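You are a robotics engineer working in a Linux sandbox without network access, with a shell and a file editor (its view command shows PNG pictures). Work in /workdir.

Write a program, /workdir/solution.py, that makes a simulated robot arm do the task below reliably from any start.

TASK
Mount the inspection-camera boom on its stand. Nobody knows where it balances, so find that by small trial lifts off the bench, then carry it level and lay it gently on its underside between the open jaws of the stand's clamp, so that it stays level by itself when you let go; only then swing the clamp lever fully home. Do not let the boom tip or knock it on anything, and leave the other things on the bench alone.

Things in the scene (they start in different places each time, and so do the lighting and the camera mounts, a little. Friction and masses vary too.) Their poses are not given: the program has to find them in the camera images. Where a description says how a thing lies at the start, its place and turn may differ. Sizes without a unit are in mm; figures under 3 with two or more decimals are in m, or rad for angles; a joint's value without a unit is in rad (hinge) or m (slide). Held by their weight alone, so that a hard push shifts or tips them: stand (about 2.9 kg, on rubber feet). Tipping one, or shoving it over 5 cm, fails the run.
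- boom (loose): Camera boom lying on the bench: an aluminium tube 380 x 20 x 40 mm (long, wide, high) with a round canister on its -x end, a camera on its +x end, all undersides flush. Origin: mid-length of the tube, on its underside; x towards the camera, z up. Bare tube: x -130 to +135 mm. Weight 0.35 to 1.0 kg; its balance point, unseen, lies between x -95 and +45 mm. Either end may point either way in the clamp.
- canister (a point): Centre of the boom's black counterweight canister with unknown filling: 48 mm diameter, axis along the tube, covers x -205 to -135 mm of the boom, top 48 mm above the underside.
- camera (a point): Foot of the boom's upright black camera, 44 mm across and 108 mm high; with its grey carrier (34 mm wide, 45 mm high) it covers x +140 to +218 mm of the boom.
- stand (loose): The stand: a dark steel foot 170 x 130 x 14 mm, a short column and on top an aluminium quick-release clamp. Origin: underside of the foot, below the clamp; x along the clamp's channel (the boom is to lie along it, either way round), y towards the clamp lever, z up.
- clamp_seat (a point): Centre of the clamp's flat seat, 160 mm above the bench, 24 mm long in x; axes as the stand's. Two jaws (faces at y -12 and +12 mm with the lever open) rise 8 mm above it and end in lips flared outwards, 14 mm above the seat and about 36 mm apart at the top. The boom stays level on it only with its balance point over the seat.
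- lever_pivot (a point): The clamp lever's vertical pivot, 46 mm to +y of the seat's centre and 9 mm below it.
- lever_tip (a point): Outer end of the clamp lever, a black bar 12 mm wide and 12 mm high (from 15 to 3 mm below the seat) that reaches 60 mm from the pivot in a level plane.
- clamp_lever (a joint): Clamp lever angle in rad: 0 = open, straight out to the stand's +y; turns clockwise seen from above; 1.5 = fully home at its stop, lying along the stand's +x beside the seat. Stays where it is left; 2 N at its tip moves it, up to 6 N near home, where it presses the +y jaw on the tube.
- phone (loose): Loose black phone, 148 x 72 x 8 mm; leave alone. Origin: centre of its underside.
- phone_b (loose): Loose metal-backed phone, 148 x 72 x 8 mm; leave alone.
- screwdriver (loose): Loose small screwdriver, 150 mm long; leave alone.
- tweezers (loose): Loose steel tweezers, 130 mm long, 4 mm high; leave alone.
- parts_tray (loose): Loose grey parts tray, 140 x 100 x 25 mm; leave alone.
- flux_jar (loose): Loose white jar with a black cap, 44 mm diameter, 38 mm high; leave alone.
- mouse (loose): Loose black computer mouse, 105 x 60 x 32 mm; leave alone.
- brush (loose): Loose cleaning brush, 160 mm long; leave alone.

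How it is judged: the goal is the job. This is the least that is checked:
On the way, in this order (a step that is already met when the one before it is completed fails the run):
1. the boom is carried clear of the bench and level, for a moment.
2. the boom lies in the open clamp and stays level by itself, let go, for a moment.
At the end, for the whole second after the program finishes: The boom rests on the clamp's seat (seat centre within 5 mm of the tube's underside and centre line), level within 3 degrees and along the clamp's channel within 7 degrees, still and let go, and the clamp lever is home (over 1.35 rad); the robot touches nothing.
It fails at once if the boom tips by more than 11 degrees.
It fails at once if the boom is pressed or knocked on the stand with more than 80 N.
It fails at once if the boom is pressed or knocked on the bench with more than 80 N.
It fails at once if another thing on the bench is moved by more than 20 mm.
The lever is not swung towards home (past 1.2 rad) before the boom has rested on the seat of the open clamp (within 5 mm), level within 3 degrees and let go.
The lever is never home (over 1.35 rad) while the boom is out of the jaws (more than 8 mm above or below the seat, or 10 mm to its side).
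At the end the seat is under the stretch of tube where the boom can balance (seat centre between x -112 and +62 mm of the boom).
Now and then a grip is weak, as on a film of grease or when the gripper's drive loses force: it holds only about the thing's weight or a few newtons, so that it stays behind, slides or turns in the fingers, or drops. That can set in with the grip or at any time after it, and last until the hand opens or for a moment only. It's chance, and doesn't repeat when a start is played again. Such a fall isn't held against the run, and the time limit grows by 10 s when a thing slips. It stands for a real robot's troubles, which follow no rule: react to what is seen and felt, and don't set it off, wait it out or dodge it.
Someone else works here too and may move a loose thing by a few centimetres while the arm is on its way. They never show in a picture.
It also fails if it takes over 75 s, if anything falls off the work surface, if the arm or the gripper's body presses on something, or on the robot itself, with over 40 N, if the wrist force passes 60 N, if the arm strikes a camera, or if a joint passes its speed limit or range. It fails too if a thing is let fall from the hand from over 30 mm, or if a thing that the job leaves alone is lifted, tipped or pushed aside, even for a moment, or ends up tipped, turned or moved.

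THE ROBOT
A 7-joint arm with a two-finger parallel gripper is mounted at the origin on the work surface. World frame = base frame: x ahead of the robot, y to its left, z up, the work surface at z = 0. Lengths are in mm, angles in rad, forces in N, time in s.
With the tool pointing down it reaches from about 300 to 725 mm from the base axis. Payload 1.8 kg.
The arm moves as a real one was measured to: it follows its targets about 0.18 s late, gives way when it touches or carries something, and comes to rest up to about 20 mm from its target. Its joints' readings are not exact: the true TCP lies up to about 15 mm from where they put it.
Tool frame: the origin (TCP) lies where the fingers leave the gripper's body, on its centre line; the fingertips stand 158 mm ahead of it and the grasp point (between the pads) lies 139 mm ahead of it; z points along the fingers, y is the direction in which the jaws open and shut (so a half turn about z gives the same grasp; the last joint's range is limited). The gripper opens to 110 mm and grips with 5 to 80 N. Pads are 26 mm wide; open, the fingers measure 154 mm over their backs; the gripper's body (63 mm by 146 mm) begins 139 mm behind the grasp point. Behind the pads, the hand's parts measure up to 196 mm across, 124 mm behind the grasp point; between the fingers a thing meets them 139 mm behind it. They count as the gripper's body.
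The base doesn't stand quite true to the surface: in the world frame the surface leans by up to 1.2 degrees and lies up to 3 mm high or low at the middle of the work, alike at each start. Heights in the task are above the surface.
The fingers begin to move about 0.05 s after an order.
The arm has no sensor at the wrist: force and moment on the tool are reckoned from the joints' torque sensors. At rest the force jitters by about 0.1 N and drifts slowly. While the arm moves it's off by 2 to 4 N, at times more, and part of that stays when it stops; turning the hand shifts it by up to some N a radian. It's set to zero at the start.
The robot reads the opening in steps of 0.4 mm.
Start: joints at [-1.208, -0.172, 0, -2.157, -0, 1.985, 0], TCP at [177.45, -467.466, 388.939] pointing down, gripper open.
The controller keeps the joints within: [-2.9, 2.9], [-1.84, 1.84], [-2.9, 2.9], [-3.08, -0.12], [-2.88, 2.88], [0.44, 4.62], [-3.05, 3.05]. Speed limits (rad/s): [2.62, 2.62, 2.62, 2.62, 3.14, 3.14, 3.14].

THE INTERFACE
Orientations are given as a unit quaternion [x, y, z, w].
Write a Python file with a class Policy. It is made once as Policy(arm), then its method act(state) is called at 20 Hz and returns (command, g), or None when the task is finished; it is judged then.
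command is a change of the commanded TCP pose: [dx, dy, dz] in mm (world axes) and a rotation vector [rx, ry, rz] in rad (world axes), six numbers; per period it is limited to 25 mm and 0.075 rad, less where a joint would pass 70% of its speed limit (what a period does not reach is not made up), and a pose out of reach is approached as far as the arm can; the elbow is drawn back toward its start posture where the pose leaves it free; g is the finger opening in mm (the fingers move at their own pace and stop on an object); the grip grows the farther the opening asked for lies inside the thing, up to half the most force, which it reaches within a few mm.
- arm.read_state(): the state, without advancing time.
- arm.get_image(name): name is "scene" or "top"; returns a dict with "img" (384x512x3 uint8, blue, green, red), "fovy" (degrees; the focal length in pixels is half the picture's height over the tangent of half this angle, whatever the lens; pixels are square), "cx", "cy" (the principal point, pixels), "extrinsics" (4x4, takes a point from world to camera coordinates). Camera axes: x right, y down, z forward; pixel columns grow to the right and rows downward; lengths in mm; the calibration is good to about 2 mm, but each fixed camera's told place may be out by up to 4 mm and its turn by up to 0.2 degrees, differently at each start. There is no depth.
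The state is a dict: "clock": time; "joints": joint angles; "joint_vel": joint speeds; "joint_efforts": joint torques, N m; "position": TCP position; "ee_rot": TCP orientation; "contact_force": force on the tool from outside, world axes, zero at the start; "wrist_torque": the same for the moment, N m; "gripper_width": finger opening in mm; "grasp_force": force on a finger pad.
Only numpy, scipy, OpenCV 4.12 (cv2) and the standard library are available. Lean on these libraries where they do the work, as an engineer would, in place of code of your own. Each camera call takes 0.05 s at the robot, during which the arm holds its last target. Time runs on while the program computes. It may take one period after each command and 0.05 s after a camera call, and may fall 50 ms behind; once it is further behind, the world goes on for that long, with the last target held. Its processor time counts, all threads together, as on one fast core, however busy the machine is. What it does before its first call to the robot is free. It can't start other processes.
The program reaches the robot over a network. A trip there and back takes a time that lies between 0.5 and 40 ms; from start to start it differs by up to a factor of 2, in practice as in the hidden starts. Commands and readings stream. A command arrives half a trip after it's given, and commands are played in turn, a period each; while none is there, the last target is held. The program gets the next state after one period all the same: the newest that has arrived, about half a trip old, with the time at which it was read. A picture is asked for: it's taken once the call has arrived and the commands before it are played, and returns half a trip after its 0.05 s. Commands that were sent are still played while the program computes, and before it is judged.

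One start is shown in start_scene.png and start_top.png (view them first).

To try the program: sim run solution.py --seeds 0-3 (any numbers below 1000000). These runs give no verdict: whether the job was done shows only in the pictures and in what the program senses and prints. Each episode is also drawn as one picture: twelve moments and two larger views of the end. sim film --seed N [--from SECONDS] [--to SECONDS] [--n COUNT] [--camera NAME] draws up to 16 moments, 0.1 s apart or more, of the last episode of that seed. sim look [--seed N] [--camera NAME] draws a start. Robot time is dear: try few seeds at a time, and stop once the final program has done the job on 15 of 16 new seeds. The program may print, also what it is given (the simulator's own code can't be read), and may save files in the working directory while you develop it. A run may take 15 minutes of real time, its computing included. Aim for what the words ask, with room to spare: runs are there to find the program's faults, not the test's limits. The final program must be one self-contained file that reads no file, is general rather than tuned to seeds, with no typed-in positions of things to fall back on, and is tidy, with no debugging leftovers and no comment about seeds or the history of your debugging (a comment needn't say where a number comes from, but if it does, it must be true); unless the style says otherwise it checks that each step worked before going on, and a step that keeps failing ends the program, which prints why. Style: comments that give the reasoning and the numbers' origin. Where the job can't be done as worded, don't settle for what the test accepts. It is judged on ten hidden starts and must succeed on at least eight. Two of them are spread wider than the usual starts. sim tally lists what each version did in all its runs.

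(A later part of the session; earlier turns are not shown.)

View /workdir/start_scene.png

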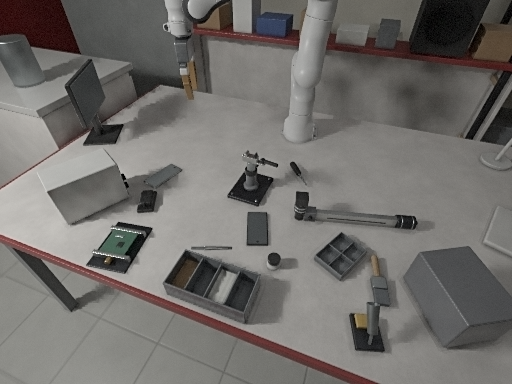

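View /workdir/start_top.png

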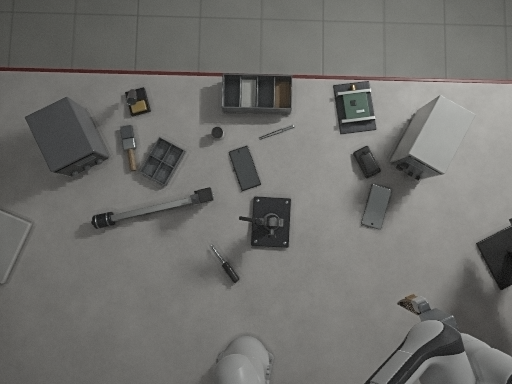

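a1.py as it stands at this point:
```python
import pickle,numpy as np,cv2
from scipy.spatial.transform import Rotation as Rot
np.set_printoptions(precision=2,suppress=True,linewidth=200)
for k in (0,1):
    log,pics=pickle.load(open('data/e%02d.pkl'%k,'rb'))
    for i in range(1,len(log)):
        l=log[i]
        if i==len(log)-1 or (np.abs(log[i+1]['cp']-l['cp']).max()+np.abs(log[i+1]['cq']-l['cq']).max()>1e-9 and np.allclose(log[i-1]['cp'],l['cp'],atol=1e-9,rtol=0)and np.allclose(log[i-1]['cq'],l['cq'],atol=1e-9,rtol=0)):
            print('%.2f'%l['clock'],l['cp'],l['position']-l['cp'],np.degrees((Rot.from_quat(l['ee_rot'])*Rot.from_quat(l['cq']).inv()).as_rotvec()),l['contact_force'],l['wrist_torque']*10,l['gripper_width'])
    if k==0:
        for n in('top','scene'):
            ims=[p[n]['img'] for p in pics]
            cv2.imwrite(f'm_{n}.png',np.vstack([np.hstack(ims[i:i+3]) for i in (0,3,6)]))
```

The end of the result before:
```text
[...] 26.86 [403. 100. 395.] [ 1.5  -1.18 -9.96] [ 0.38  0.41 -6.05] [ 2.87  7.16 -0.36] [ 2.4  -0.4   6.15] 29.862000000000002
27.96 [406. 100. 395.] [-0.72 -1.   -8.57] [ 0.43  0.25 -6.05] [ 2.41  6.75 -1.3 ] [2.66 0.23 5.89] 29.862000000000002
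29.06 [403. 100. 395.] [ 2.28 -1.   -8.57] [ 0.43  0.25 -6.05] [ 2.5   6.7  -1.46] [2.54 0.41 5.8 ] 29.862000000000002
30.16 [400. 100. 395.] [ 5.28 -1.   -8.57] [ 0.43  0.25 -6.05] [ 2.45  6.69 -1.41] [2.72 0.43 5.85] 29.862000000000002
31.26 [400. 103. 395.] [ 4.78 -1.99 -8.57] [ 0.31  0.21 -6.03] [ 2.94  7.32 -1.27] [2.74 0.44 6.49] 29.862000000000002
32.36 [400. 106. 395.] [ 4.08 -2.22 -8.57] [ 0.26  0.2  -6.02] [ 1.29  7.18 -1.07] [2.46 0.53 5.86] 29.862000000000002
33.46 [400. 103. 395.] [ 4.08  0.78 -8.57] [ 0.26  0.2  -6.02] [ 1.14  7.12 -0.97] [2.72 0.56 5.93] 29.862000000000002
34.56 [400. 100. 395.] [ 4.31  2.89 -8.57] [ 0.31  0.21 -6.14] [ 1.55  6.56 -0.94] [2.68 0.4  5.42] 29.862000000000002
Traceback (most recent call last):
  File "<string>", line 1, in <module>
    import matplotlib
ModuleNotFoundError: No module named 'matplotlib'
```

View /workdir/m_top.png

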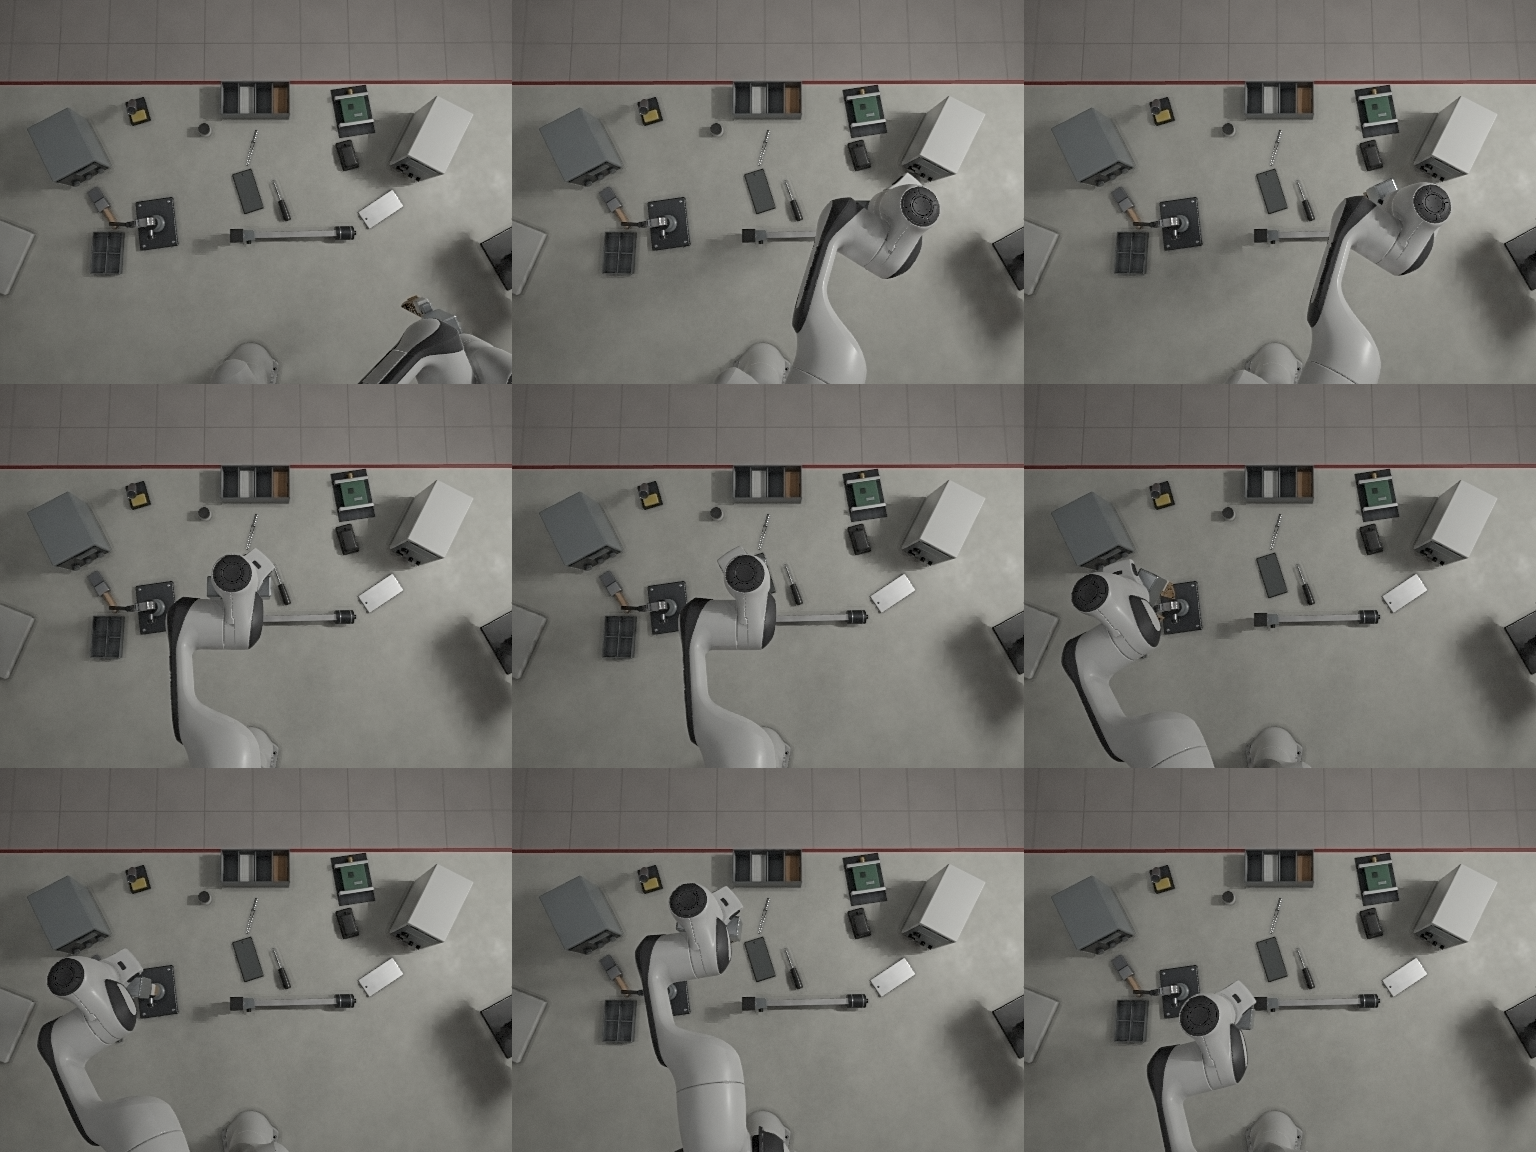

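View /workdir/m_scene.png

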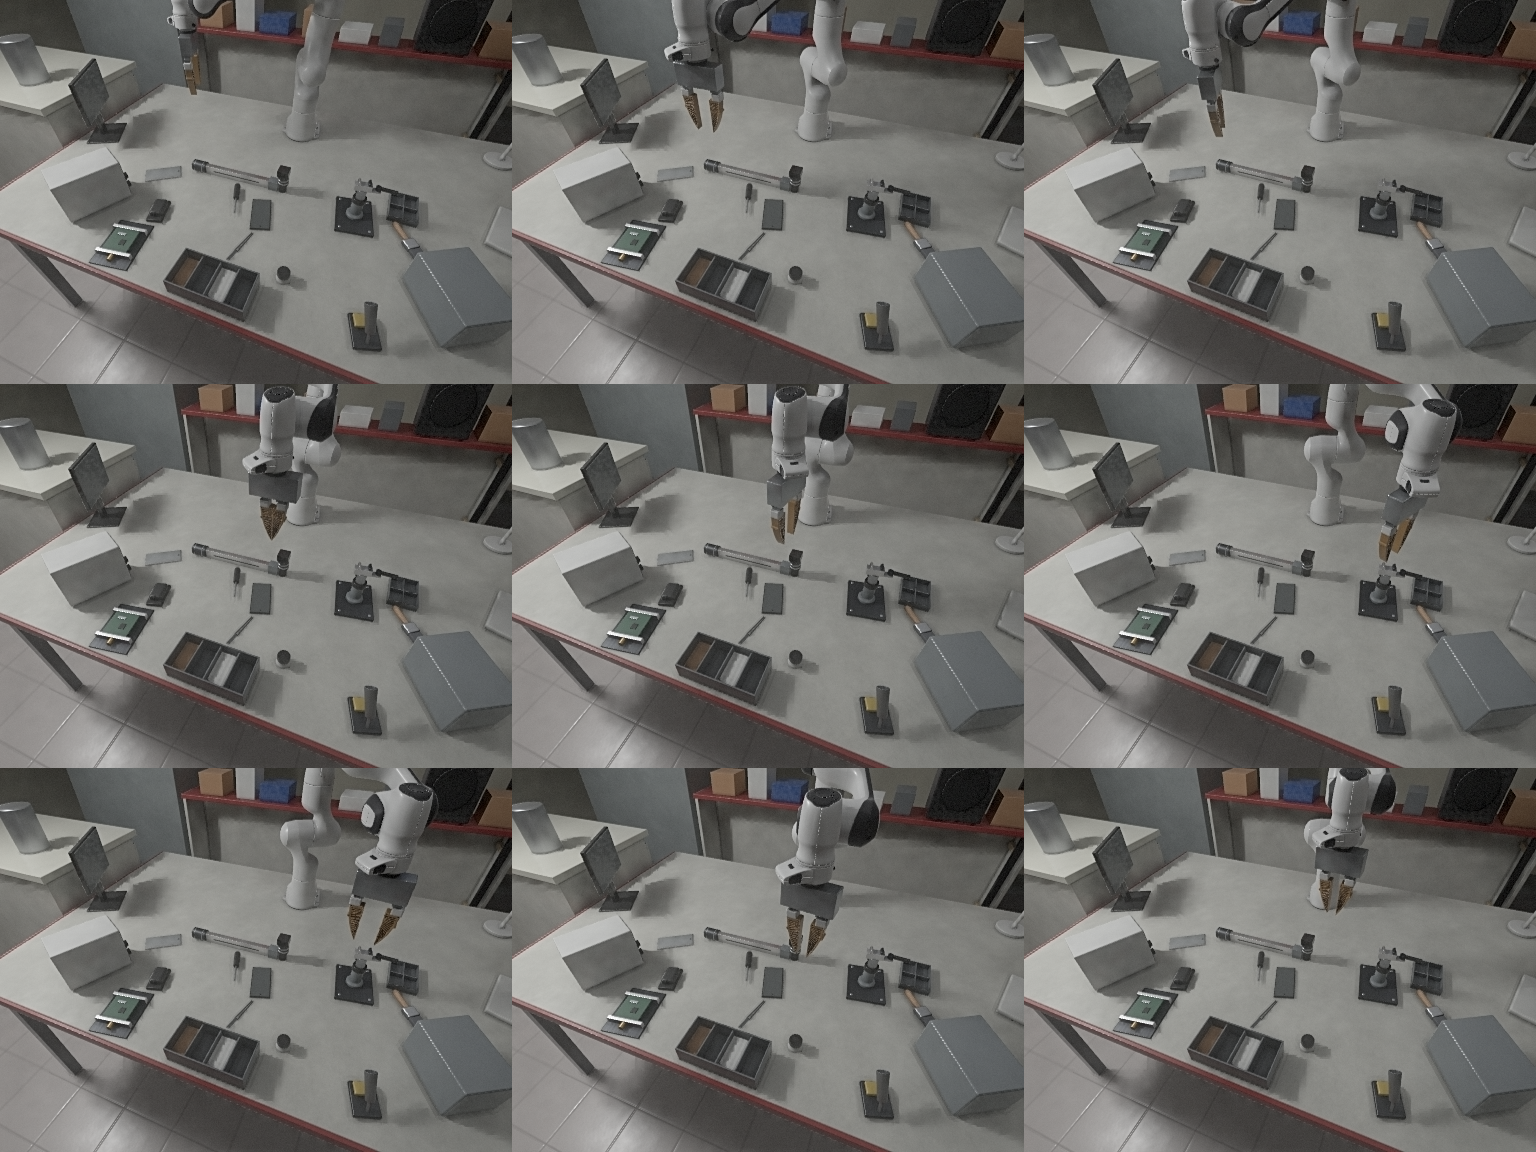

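```bash
cd /workdir; cat > util.py <<'E'
import pickle,numpy as np,cv2
from scipy.spatial.transform import Rotation as Rot
np.set_printoptions(precision=2,suppress=True,linewidth=200)
DH=[(0,333,0),(0,0,-1),(0,316,1),(82.5,0,1),(-82.5,384,-1),(0,0,1),(88,0,1)]
def frames(q):
    T=np.eye(4);out=[]
    for (a,d,al),t in zip(DH,q):
        ca,sa=np.cos(al*np.pi/2),np.sin(al*np.pi/2);c,s=np.cos(t),np.sin(t)
        T=T@np.array([[c,-s,0,a],[s*ca,c*ca,-sa,-sa*d],[s*sa,c*sa,ca,ca*d],[0,0,0,1]]);out.append(T)
    return out
def jac(q,p):
    return np.array([np.r_[np.cross(T[:3,2],p-T[:3,3])/1000,T[:3,2]] for T in frames(q)]).T
COL=[(0,0,255),(0,160,0),(255,0,0),(0,160,200),(200,0,200),(160,160,0),(0,0,0)]
def plot(t,rows,fn,W=1600,H=150):
    im=np.full((H*len(rows),W,3),255,np.uint8);t=np.array(t)
    X=60+(t-t[0])/(t[-1]-t[0])*(W-70)
    for s in range(int(t[0])+1,int(t[-1])+1):
        x=int(np.interp(s,t,X));cv2.line(im,(x,0),(x,len(im)),(230,230,230));cv2.putText(im,str(s),(x,len(im)-3),0,.35,(0,0,0))
    for i,(n,y) in enumerate(rows):
        y=np.array(y,float).reshape(len(t),-1);lo,hi=y.min(),y.max()+1e-9
        cv2.line(im,(0,i*H),(W,i*H),(120,120,120))
        for j in range(y.shape[1]):
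            cv2.polylines(im,[np.c_[X,i*H+H-6-(y[:,j]-lo)/(hi-lo)*(H-12)].astype(np.int32)],False,COL[j],1,cv2.LINE_AA)
        for s,yy in((f'{hi:.2f}',14),(n,H//2),(f'{lo:.2f}',H-5)):cv2.putText(im,s,(2,i*H+yy),0,.42,(0,0,0))
    cv2.imwrite(fn,im)
E
cat > a2.py <<'E'
from util import *
rows=[]
T=[]
for k in (0,1):
    log,pics=pickle.load(open('data/e%02d.pkl'%k,'rb'))
    l=log[200];F=frames(l['joints'])[-1];print(F[:3,:3].T@(l['position']-F[:3,3]),(Rot.from_matrix(F[:3,:3]).inv()*Rot.from_quat(l['ee_rot'])).as_rotvec())
    T.append(np.array([jac(l['joints'],l['position']).T@np.r_[l['contact_force'],l['wrist_torque']] for l in log]))
    if k==0:E0=np.array([l['joint_efforts'] for l in log])
E1=np.array([l['joint_efforts'] for l in log])
q=np.array([l['joint_vel'] for l in log])
d=T[0]-T[1];e=E0-E1
plot([l['clock'] for l in log],[('v',q)]+[('j%d'%(j+1),np.c_[T[0][:,j],T[1][:,j],d[:,j],e[:,j]]) for j in range(7)],'p.png')
log,pics=pickle.load(open('data/e00.pkl','rb'))
ims=[]
for p in pics[1:]:
    c=p['scene'];f=192/np.tan(np.radians(c['fovy']/2));st=p['st'];R=Rot.from_quat(st['ee_rot'])
    def pr(P):
        X=(st['position']+R.apply(P))@c['extrinsics'][:3,:3].T+c['extrinsics'][:3,3];return X[...,:2]/X[...,2:]*f+[c['cx'],c['cy']]
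    u=pr([0,0,80]).astype(int)-40
    im=cv2.resize(np.clip(c['img'][u[1]:u[1]+80,u[0]:u[0]+80]*1.4,0,255).astype(np.uint8),None,fx=5,fy=5,interpolation=cv2.INTER_CUBIC)
    w=st['gripper_width']/2
    for P in [(x,y,z) for x in(-13,13) for y in(-w,w) for z in (158,)]+[(x,y,0) for x in(-31,31) for y in (-73,73)]:
        cv2.circle(im,tuple(((pr(P)-u+.5)*5).astype(int)),2,(0,255,0),-1)
    ims.append(im)
cv2.imwrite('z1.png',np.vstack([np.hstack(ims[:4]),np.hstack(ims[4:])]))
E
python3 a2.py
```

View /workdir/p.png

View /workdir/z1.png

```text
[  0.   -0.  190.5] [ 0.  0. -0.]
[  0.   -0.  190.5] [ 0.  0. -0.]
```

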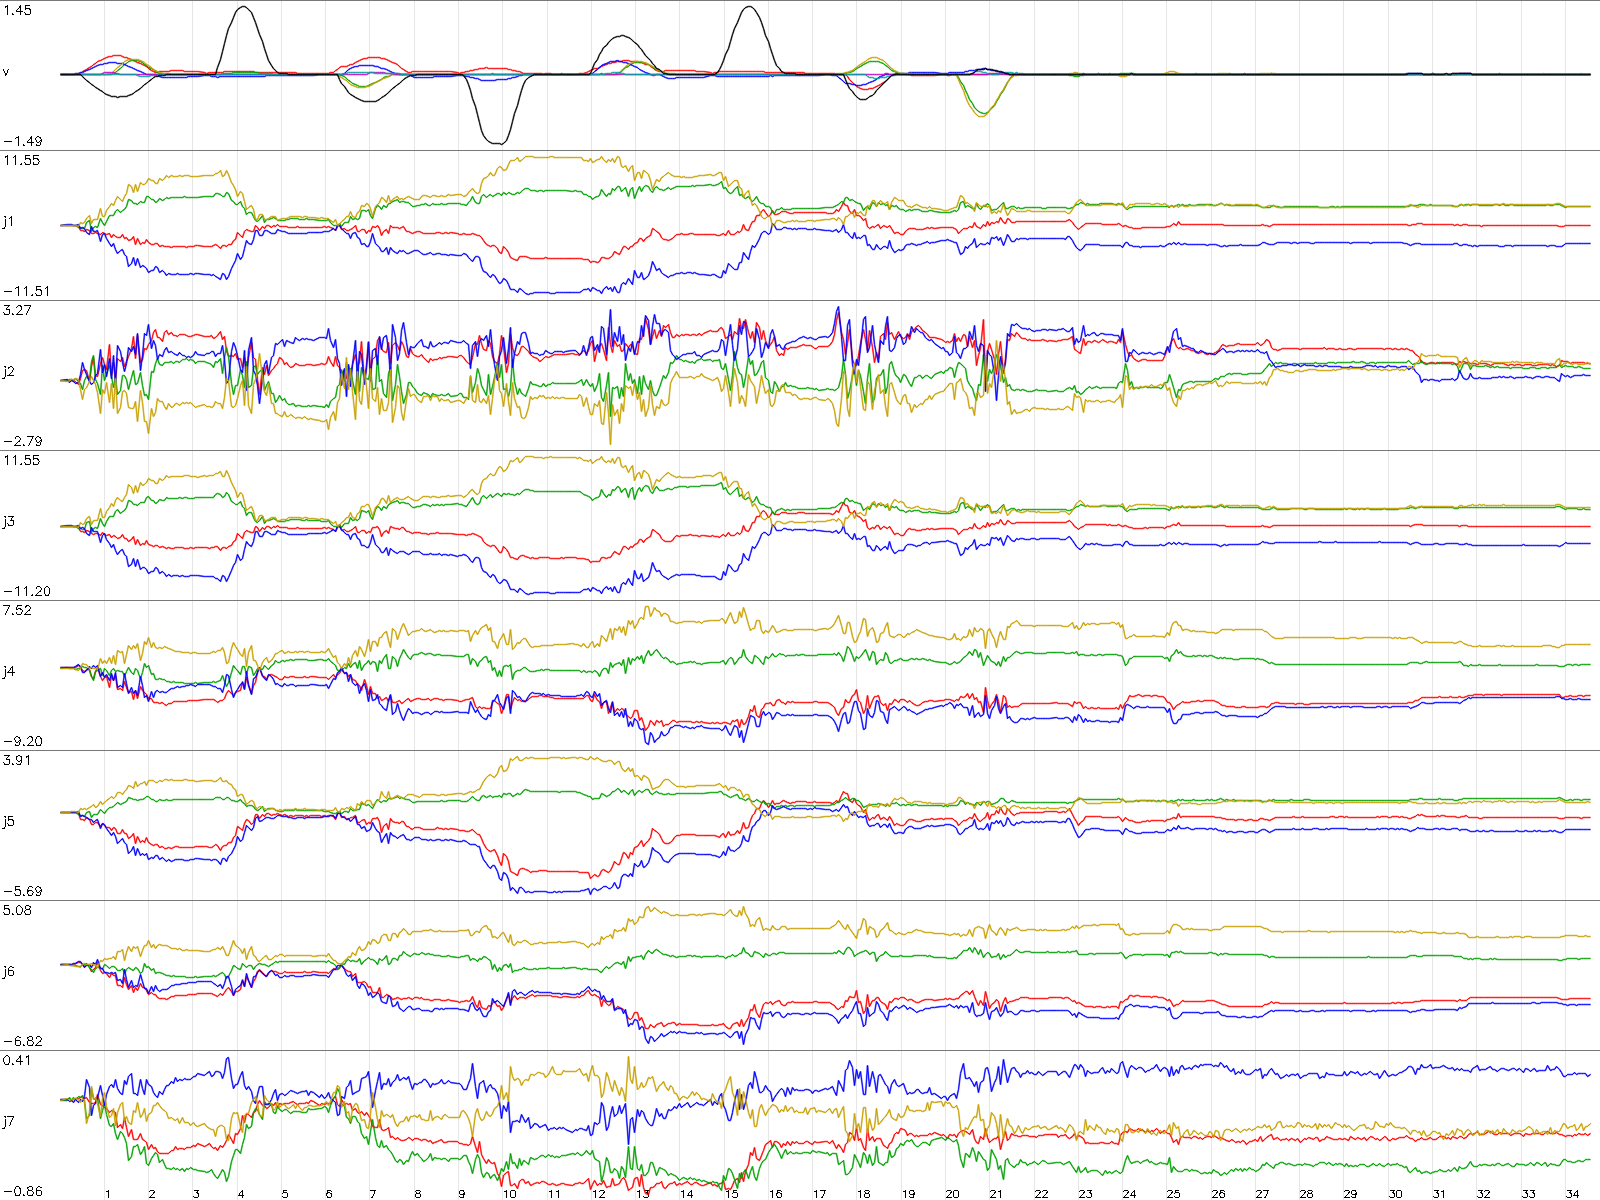

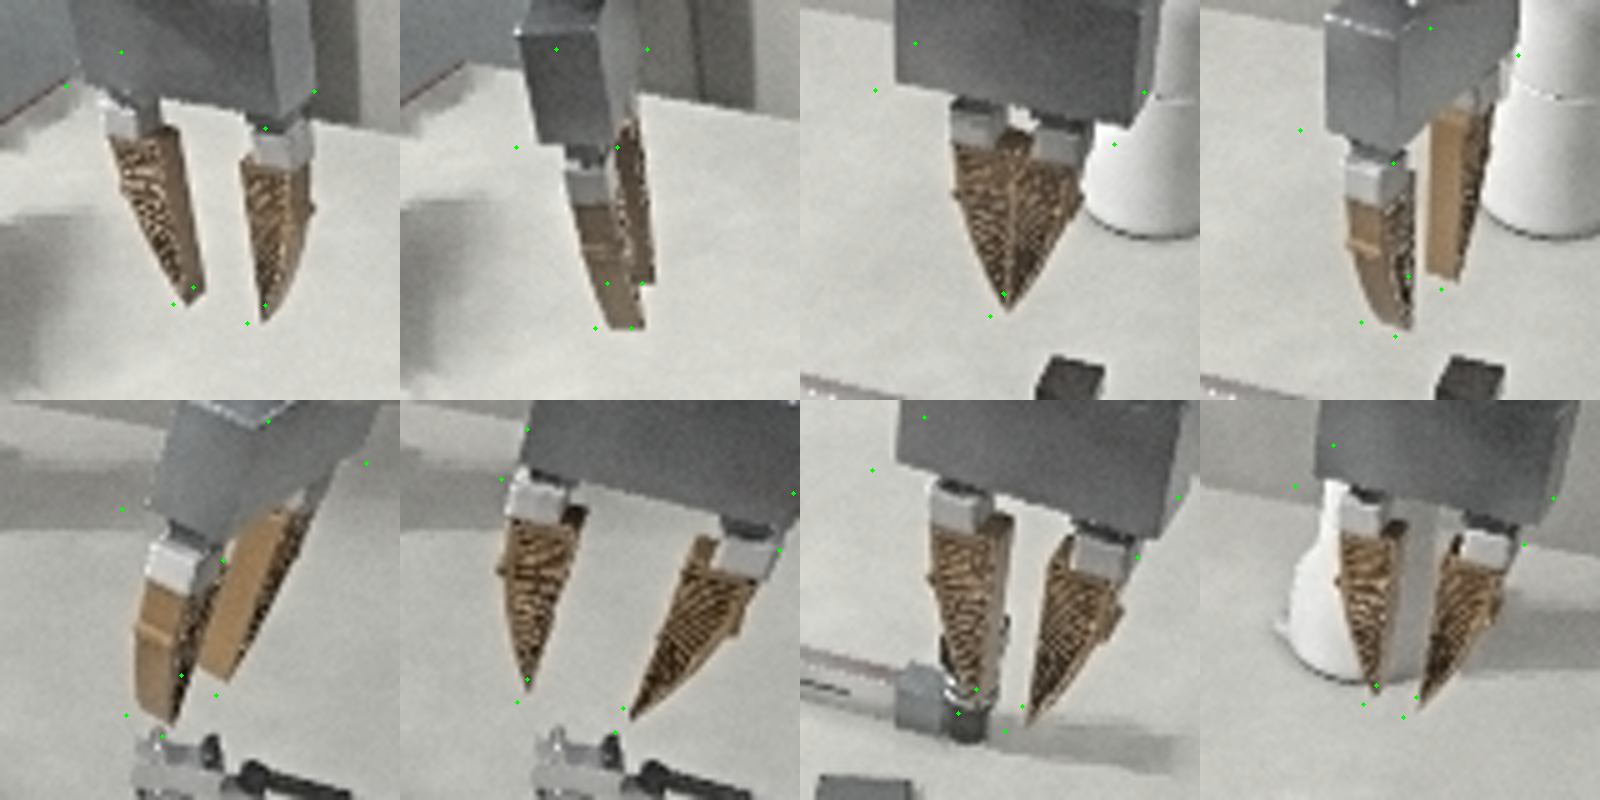

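```bash
cd /workdir; cat > a3.py <<'E'
from util import *
np.set_printoptions(precision=3)
rows=[]
for k in (0,1):
    log,pics=pickle.load(open('data/e%02d.pkl'%k,'rb'))
    F=np.array([l['contact_force'] for l in log]);M=np.array([l['wrist_torque'] for l in log]);R=Rot.from_quat([l['ee_rot'] for l in log])
    for nm,f,m in(('world',F,M),('tool',R.inv().apply(F),R.inv().apply(M))):
        A=np.linalg.lstsq(f,m,rcond=None)[0];print(k,nm,'\n',A.T,(m-f@A).std(0))
        df,dm=np.diff(f,axis=0),np.diff(m,axis=0)
        B=np.linalg.lstsq(df,dm,rcond=None)[0];print(' diff\n',B.T,(dm-df@B).std(0),dm.std(0))
    f,m=R.inv().apply(F),R.inv().apply(M)
    rows+=[('F',f),('M',m),('res',m-f@B),('resA',m-f@A)]
plot([l['clock'] for l in log],rows,'p.png')
E
python3 a3.py
```

View /workdir/p.png

```text
0 world 
 [[-0.005  0.174  0.047]
 [-0.171  0.005 -0.019]
 [-0.029 -0.045 -0.015]] [0.025 0.042 0.044]
 diff
 [[-0.     0.17   0.039]
 [-0.165  0.005 -0.006]
 [-0.043  0.002 -0.004]] [0.017 0.024 0.023] [0.1   0.107 0.035]
0 tool 
 [[-0.001 -0.162 -0.047]
 [ 0.171  0.003 -0.013]
 [ 0.05   0.013 -0.002]] [0.021 0.039 0.02 ]
 diff
 [[-0.    -0.17  -0.05 ]
 [ 0.168  0.001 -0.01 ]
 [ 0.049  0.012  0.001]] [0.016 0.016 0.014] [0.098 0.109 0.035]
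1 world 
 [[ 0.018  0.027 -0.023]
 [-0.033  0.001 -0.079]
 [ 0.046  0.069 -0.013]] [0.057 0.044 0.051]
 diff
 [[-0.003  0.024 -0.011]
 [-0.032  0.    -0.059]
 [ 0.007  0.06   0.003]] [0.035 0.02  0.034] [0.039 0.047 0.049]
1 tool 
 [[-0.005 -0.034  0.015]
 [ 0.022 -0.002 -0.094]
 [-0.023  0.079 -0.002]] [0.031 0.043 0.022]
 diff
 [[-0.001 -0.028  0.022]
 [ 0.029 -0.    -0.079]
 [-0.021  0.077  0.003]] [0.015 0.016 0.015] [0.026 0.054 0.05 ]
```

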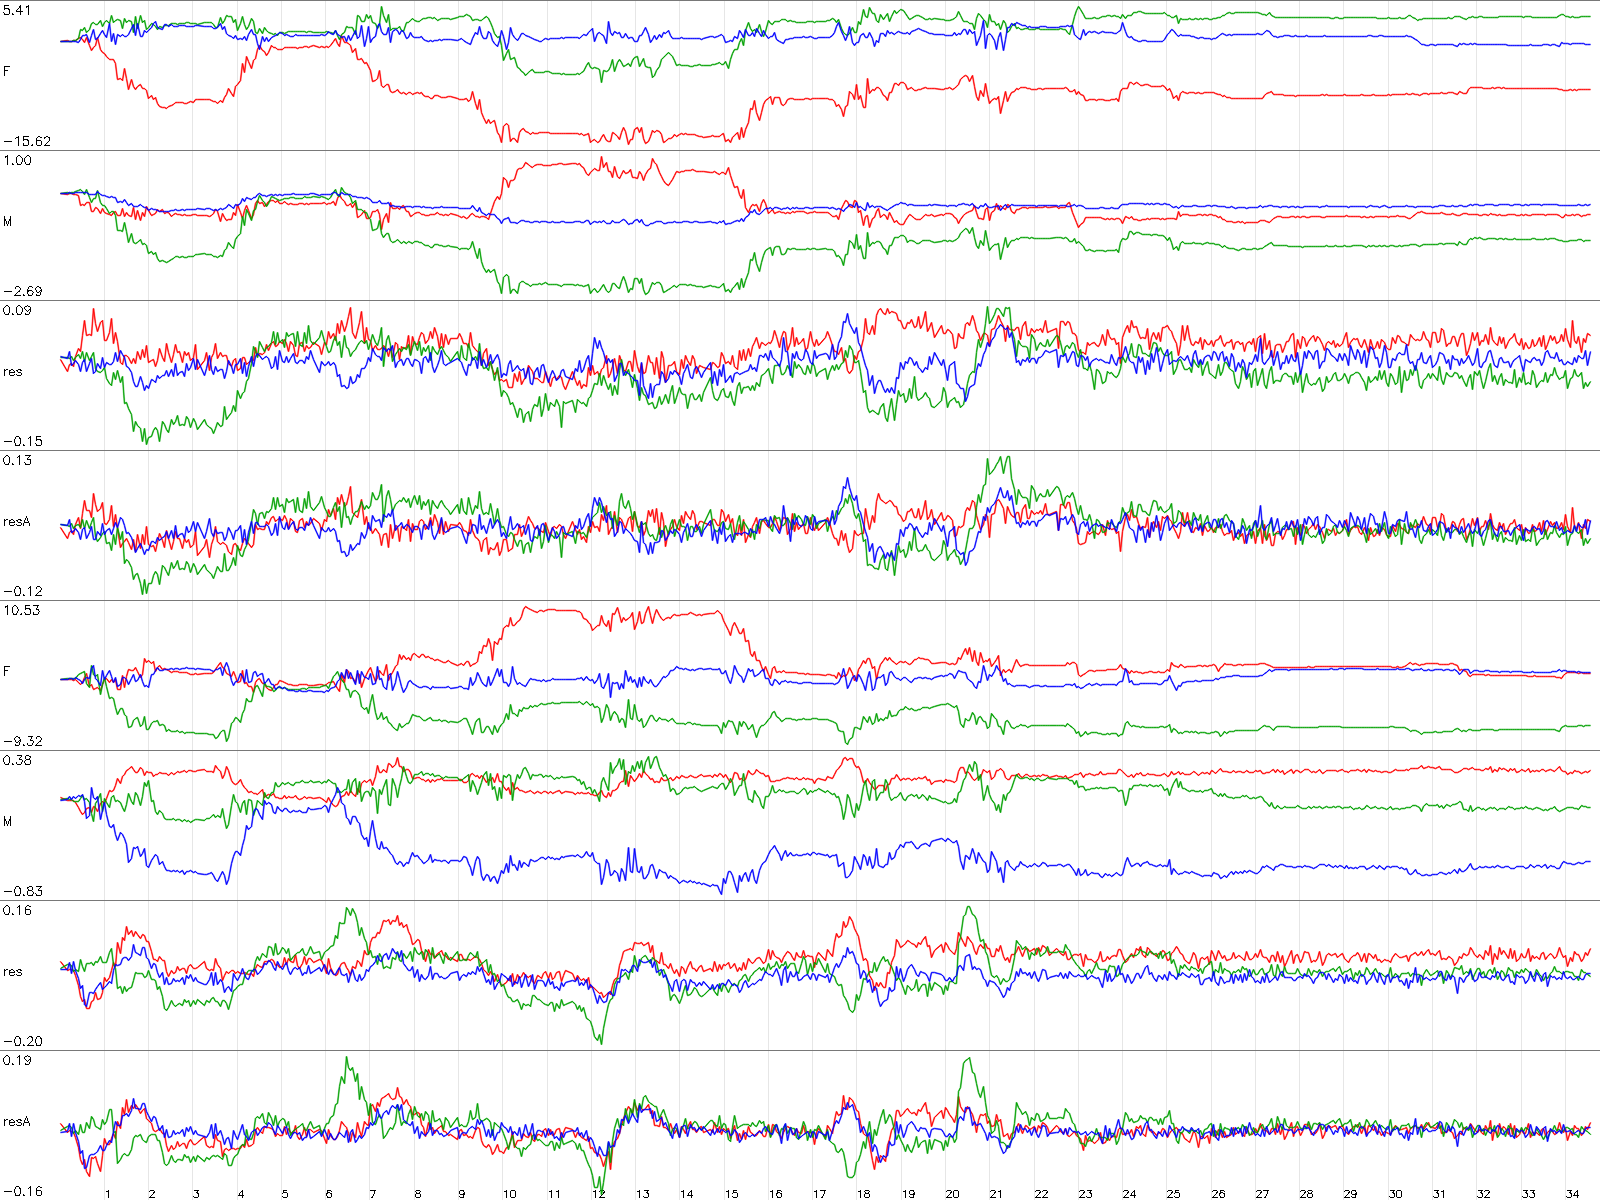

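```bash
cd /workdir; cat > vis.py <<'E'
import itertools
import cv2
import numpy as np
from scipy.spatial.transform import Rotation as Rot

def box(x, y, z):
    return np.array(list(itertools.product(x, y, z)), float)

def cylinder(axis, ends, centre, radius):
    a = np.linspace(0, 2 * np.pi, 16, endpoint=False)
    ring = np.c_[np.cos(a), np.sin(a)] * radius + centre
    return np.vstack([np.insert(ring, axis, e, axis=1) for e in ends])

def pose(p=(0,0,0), rotvec=(0,0,0)):
    T = np.eye(4)
    T[:3, :3] = cv2.Rodrigues(np.array(rotvec, float))[0]
    T[:3, 3] = p
    return T

def flat(x, y, yaw, z=0.):
    return pose((x, y, z), (0, 0, yaw))

def apply(T, P):
    return np.asarray(P, float) @ T[:3, :3].T + T[:3, 3]

def yaw_of(T):
    return np.arctan2(T[1, 0], T[0, 0])

BOOM = [(cylinder(0, (-205, -135), (0, 24), 24), 1),
        (box((174, 218), (-22, 22), (66, 108)), 1),
        (cylinder(2, (0, 66), (196, 0), 17), 1),
        (box((140, 178), (-17, 17), (0, 45)), 1),
        (box((-135, 140), (-10, 10), (0, 40)), 0)]
STAND = [(box((-85, 85), (-65, 65), (0, 14)), 1),
         (box((-6, 6), (46, 106), (145, 157)), 1),
         (cylinder(2, (14, 140), (0, 0), 22), 0),
         (box((-12, 12), (-26, 40), (138, 174)), 0)]

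class View:
    def __init__(self, shot, fix=np.eye(4)):
        self.img = shot['img']
        self.f = self.img.shape[0] / 2 / np.tan(np.radians(shot['fovy']) / 2)
        self.c = np.array([shot['cx'], shot['cy']])
        self.E = fix @ shot['extrinsics']
        b, g, r = cv2.split(self.img.astype(np.float32))
        self.light = np.log((b + g + r) / 3 + 40)
        self.plain = -3 * (r - b) / (r + b + 60)

    def project(self, P):
        X = apply(self.E, P)
        return X[..., :2] / X[..., 2:] * self.f + self.c

    def on_plane(self, uv, z):
        C = np.linalg.inv(self.E)
        d = np.c_[(np.atleast_2d(uv) - self.c) / self.f, np.ones(len(np.atleast_2d(uv)))] @ C[:3, :3].T
        return C[:3, 3] + d * ((z - C[2, 3]) / d[:, 2:])

def lookup(image, uv):
    uv = uv.astype(np.float32)
    return cv2.remap(image, uv[..., 0], uv[..., 1], cv2.INTER_LINEAR, borderMode=cv2.BORDER_REPLICATE)

def outline(view, parts, T, step=2.0):
    hulls = []
    for verts, _ in parts:
        uv = view.project(apply(T, verts))
        i = cv2.convexHull(uv.astype(np.float32), returnPoints=False)[:, 0]
        a, d = uv[i], uv[np.roll(i, -1)] - uv[i]
        length = np.linalg.norm(d, axis=1)
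        hulls.append((verts[i], a, np.c_[d[:, 1], -d[:, 0]] / length[:, None], length))
    P, N, I = [], [], []
    for k, (v, a, n, length) in enumerate(hulls):
        if not parts[k][1]:
            continue
        arc = np.r_[0, np.cumsum(length)]
        s = np.arange(step / 2, arc[-1], step)
        e = np.searchsorted(arc, s) - 1
        p = v[e] + (np.roll(v, -1, 0)[e] - v[e]) * ((s - arc[e]) / length[e])[:, None]
        outside = view.project(apply(T, p)) + n[e]
        keep = np.ones(len(s), bool)
        for j, (_, a2, n2, _) in enumerate(hulls):
            if j != k:
                keep &= (outside @ n2.T - (a2 * n2).sum(1)).max(1) > 0.5
        P.append(p[keep]); N.append(n[e][keep]); I.append(np.full(keep.sum(), k))
    return np.vstack(P), np.vstack(N), np.concatenate(I)

def find_edges(image, uv, n, reach):
    s = np.arange(-reach - 1.25, reach + 1.3, 0.5)
    prof = lookup(image, uv[:, None] + s[:, None] * n[:, None])
    g = prof[:, 3:] - prof[:, :-3]
    s = (s[3:] + s[:-3]) / 2
    peak = (g[:, 1:-1] >= g[:, :-2]) & (g[:, 1:-1] > g[:, 2:])
    k = 1 + np.argmax(peak * g[:, 1:-1] * np.exp(-0.5 * (s[1:-1] / reach) ** 2), 1)
    i = np.arange(len(uv))
    a, b, c = g[i, k - 1], g[i, k], g[i, k + 1]
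    off = s[k] + 0.25 * np.clip((a - c) / np.minimum(a - 2 * b + c, -1e-6), -1, 1)
    return off, peak[i, k - 1] * np.clip((b - 0.08) / 0.3, 0, 1)

def fit(x, sigma, setup, reaches=(5, 3, 2, 1.5, 1.5), prior=None):
    """setup(x) -> list of (view, channel, parts, T, E-fix)"""
    x = np.array(x, float); sigma=np.array(sigma,float)
    x0 = x.copy() if prior is None else prior
    for reach in reaches:
        items = setup(x)
        moved = [setup(x + 1e-3 * d) for d in np.diag(sigma)]
        J, r, w, ids = [], [], [], []
        for k, (view, image, parts, T) in enumerate(items):
            P, n, I = outline(view, parts, T)
            uv = view.project(apply(T, P))
            off, strength = find_edges(image, uv, n, reach)
            J.append(np.array([((view.project(apply(m[k][3], P)) - uv) * n).sum(1) for m in moved]).T * 1e3)
            r.append(off); w.append(strength); ids.append(np.c_[np.full(len(I),k),I])
        J, r, w = np.vstack(J), np.concatenate(r), np.concatenate(w)
        d = np.zeros(len(x))
        for _ in range(4):
            u = w / (1 + ((r - J @ d) / (0.3 * reach)) ** 2) ** 2
            H = J.T @ (J * u[:, None]) + np.eye(len(x))
            d = np.linalg.solve(H, J.T @ (u * r) - (x - x0) / sigma)
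        x += d * sigma
    return x, u, np.vstack(ids), r-J@d

def draw(view, items, s=6, m=14):
    uv=np.vstack([view.project(apply(T,outline(view,p,T,1.5)[0])) for p,T in items])
    lo=np.maximum(uv.min(0).astype(int)-m,0);hi=uv.max(0).astype(int)+m
    im=cv2.resize(np.clip(view.img[lo[1]:hi[1],lo[0]:hi[0]]*1.3,0,255).astype(np.uint8),None,fx=s,fy=s,interpolation=cv2.INTER_CUBIC)
    for p in uv: cv2.circle(im,tuple(((p-lo+.5)*s).astype(int)),1,(0,255,0),-1)
    return im

def plan_view(view, z, cell=5.):
    xs, ys = np.arange(130, 860, cell), np.arange(-640, 640, cell)
    G = np.stack(np.meshgrid(xs, ys, [z], indexing='ij'), -1)[:, :, 0]
    return lookup(cv2.GaussianBlur(view.light, (0, 0), 0.7), view.project(G)), G

def support(view, image, parts, T):
    P, n, I = outline(view, parts, T)
    off, w = find_edges(image, view.project(apply(T, P)), n, 1.5)
    return w * np.exp(-0.5 * (off / 0.8) ** 2), I

def search(view, parts, guesses, keep):
    """guesses: poses; each slid over the whole picture"""
E
cat > t1.py <<'E'
from util import *
from vis import *
import time
from scipy import ndimage as ndi
def blobs(view):
    L=view.light
    d=cv2.GaussianBlur(L,(0,0),12)-cv2.GaussianBlur(L,(0,0),3.5)
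    v,u=np.nonzero((d==ndi.maximum_filter(d,9))&(d>0.1))
    return np.c_[u,v]
def find_boom(top,scene):
    uv=blobs(top);A=top.on_plane(uv,28);B=top.on_plane(uv,90)
    c=[]
    for a in A:
        for b in B:
            d=(b-a)[:2];L=np.linalg.norm(d);m=a[:2]+d*170/366
            if abs(L-366)<25 and 250<np.linalg.norm(m)<800 and m[0]>100: c.append((m[0],m[1],np.arctan2(d[1],d[0])))
    return c
def quick(views,parts,x):
    T=flat(*x);s=0
    for v in views:
        P,n,I=outline(v,parts,T,3);uv=v.project(apply(T,P))
        s+=np.mean(np.clip(lookup(v.light,(uv+3*n)[None])-lookup(v.light,(uv-3*n)[None]),-.2,.5))
    return s
def find_stand(top):
    im,G=plan_view(top,14);best=None
    a=np.arange(-24,25)*5.;X,Y=np.meshgrid(a,a,indexing='ij');S=[]
    yaws=np.radians(np.arange(-90,90,7.5))
    im=np.clip(im-np.median(im),-.6,0)
    for y in yaws:
        d=np.maximum(abs(X*np.cos(y)+Y*np.sin(y))-85,abs(-X*np.sin(y)+Y*np.cos(y))-65)
        i=(d<-2)&(d>-22);o=(d>2)&(d<16)
        S.append(cv2.filter2D(im,-1,(o/o.sum()-i/i.sum()).astype(np.float32)))
    S=np.array(S);m=S.max(0);i,j=np.nonzero(m==ndi.maximum_filter(m,11));o=np.argsort(-m[i,j])[:3]
    return [(*G[a,b,:2],yaws[S[:,a,b].argmax()]+f) for a,b in zip(i[o],j[o]) for f in (0,np.pi)]
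res={}
for k in range(20):
    d=pickle.load(open('data/g%02d.pkl'%k,'rb'));V=[View(d[n][0]) for n in('top','scene')]
    t=time.time();out=[]
    for parts,c in((BOOM,find_boom(*V)),(STAND,find_stand(V[0]))):
        n=len(c);c=sorted(c,key=lambda x:-quick(V,parts,x))[:4];r=[]
        for x in c:
            x,u,ids,_=fit(np.r_[x,0,0,0],(20,20,.1,4,4,4),lambda x:[(v,v.light,parts,flat(x[0]+i*x[3],x[1]+i*x[4],x[2],i*x[5])) for i,v in enumerate(V)])
            r.append((np.mean([u[(ids==i).all(1)].mean() for i in np.unique(ids,axis=0)]),x))
        r.sort(key=lambda a:-a[0]);out.append(r[0][1]);print(k,n,np.array([a[0] for a in r]),r[0][1],end=' | ')
    print('%.2f'%(time.time()-t));res[k]=out
pickle.dump(res,open('poses.pkl','wb'))
E
python3 t1.py
```

```text
0 112 [0.27 0.17 0.14 0.08] [ 435.41 -157.48    1.59   -1.18    1.16    1.19] | 0 6 [0.31 0.27 0.23 0.11] [473.62 324.25   0.14  -3.7   -0.36   3.27] | 0.27
1 105 [0.3  0.19 0.14 0.06] [444.91 170.73  -1.11   1.7   -3.01  -0.64] | 1 6 [0.44 0.23 0.22 0.19] [ 411.59 -126.2    -0.06    4.09   -1.66   -3.15] | 0.25
2 123 [0.25 0.17 0.14 0.13] [ 466.11 -107.8     0.47   -0.58    2.23   -0.42] | 2 6 [0.31 0.27 0.18 0.17] [586.66 202.33  -0.27  -2.51  -0.86   1.87] | 0.26
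3 108 [0.31 0.17 0.13 0.07] [483.34 110.03   1.15   0.35   2.63  -0.5 ] | 3 6 [0.37 0.23 0.19 0.07] [ 496.59 -249.61   -0.2     1.72    0.74   -2.33] | 0.25
4 106 [0.36 0.16 0.11 0.09] [538.81 135.31  -2.17  -1.82   1.51   1.14] | 4 6 [0.3  0.23 0.19 0.17] [ 528.74 -264.31    0.24    1.98    1.09   -3.04] | 0.25
5 93 [0.37 0.13 0.1  0.1 ] [537.3  210.14  -1.92  -1.82  -1.36   1.34] | 5 6 [0.24 0.22 0.22 0.21] [ 865.13 -369.      0.14   -0.17    1.03   -0.62] | 0.23
6 139 [0.31 0.12 0.1  0.06] [468.38  82.99   1.73   1.8    1.26  -1.82] | 6 6 [0.28 0.26 0.2  0.15] [ 446.14 -211.5     0.18    2.14    2.91   -4.36] | 0.28
7 145 [0.27 0.15 0.12 0.11] [ 547.19 -287.21    1.53    2.18    1.84   -3.69] | 7 6 [0.39 0.28 0.18 0.15] [420.76 174.19  -0.26  -3.08   1.48   2.1 ] | 0.30
8 171 [0.22 0.21 0.18 0.1 ] [712.83  81.51   3.04   0.08  -1.91   0.31] | 8 6 [0.37 0.28 0.23 0.16] [585.99 145.04  -0.08  -0.46  -0.2   -1.47] | 0.34
9 110 [0.3  0.14 0.13 0.07] [459.68 286.09   1.41  -1.48   0.86   1.86] | 9 6 [0.33 0.21 0.15 0.12] [ 612.58 -287.1     0.24   -1.33    2.21   -0.55] | 0.26
10 93 [0.31 0.2  0.15 0.11] [438.55 170.43   1.92  -0.42   1.6    0.46] | 10 6 [0.23 0.2  0.2  0.18] [ 511.65 -319.19    0.28    2.92    1.89   -4.61] | 0.26
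11 142 [0.25 0.2  0.11 0.09] [ 390.31 -159.03    0.54    1.28    0.47   -1.4 ] | 11 6 [0.33 0.29 0.21 0.2 ] [592.93 188.75  -0.22  -0.96   0.35  -0.78] | 0.33
12 107 [0.37 0.15 0.15 0.12] [525.44 311.39  -1.41  -1.12  -2.74   0.95] | 12 6 [0.29 0.27 0.12 0.12] [427.74 -81.84  -0.24   1.94  -2.15  -1.56] | 0.26
13 85 [0.34 0.12 0.1  0.06] [472.46 121.67  -0.86  -1.16  -2.77   1.75] | 13 6 [0.29 0.25 0.18 0.18] [ 463.11 -124.41   -0.29    1.6     1.75   -3.18] | 0.26
14 116 [0.2  0.11 0.09 0.08] [ 508.1  -243.07    1.33    1.44   -0.6    -0.95] | 14 6 [0.4  0.28 0.19 0.18] [521.02 247.5   -0.28  -0.93   0.5   -1.51] | 0.29
15 97 [0.34 0.15 0.15 0.11] [516.92 -97.9    1.65   2.52   0.69  -3.31] | 15 6 [0.32 0.3  0.2  0.14] [602.73 215.61  -0.1   -2.16  -2.11  -0.78] | 0.24
16 95 [0.29 0.17 0.12 0.07] [554.08 193.76   0.94   0.52   2.37  -0.73] | 16 6 [0.31 0.2  0.16 0.15] [ 523.87 -282.64    0.29    1.75    4.25   -4.83] | 0.25
17 103 [0.22 0.19 0.09 0.09] [ 524.28 -165.49   -1.43    4.56   -0.2    -4.16] | 17 6 [0.45 0.29 0.18 0.17] [383.58 302.95   0.07  -0.4   -5.05  -2.01] | 0.26
18 104 [0.28 0.17 0.15 0.08] [512.64 224.58   2.05   1.19   2.67  -1.17] | 18 6 [0.33 0.23 0.19 0.18] [ 459.13 -282.46   -0.11    3.61   -0.09   -3.87] | 0.26
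19 105 [0.23 0.11 0.09 0.07] [620.91 236.81   1.87  -1.89  -1.72   1.34] | 19 6 [0.23 0.21 0.2  0.14] [ 437.67 -215.08    0.02   -1.95    3.04   -0.75] | 0.27
```

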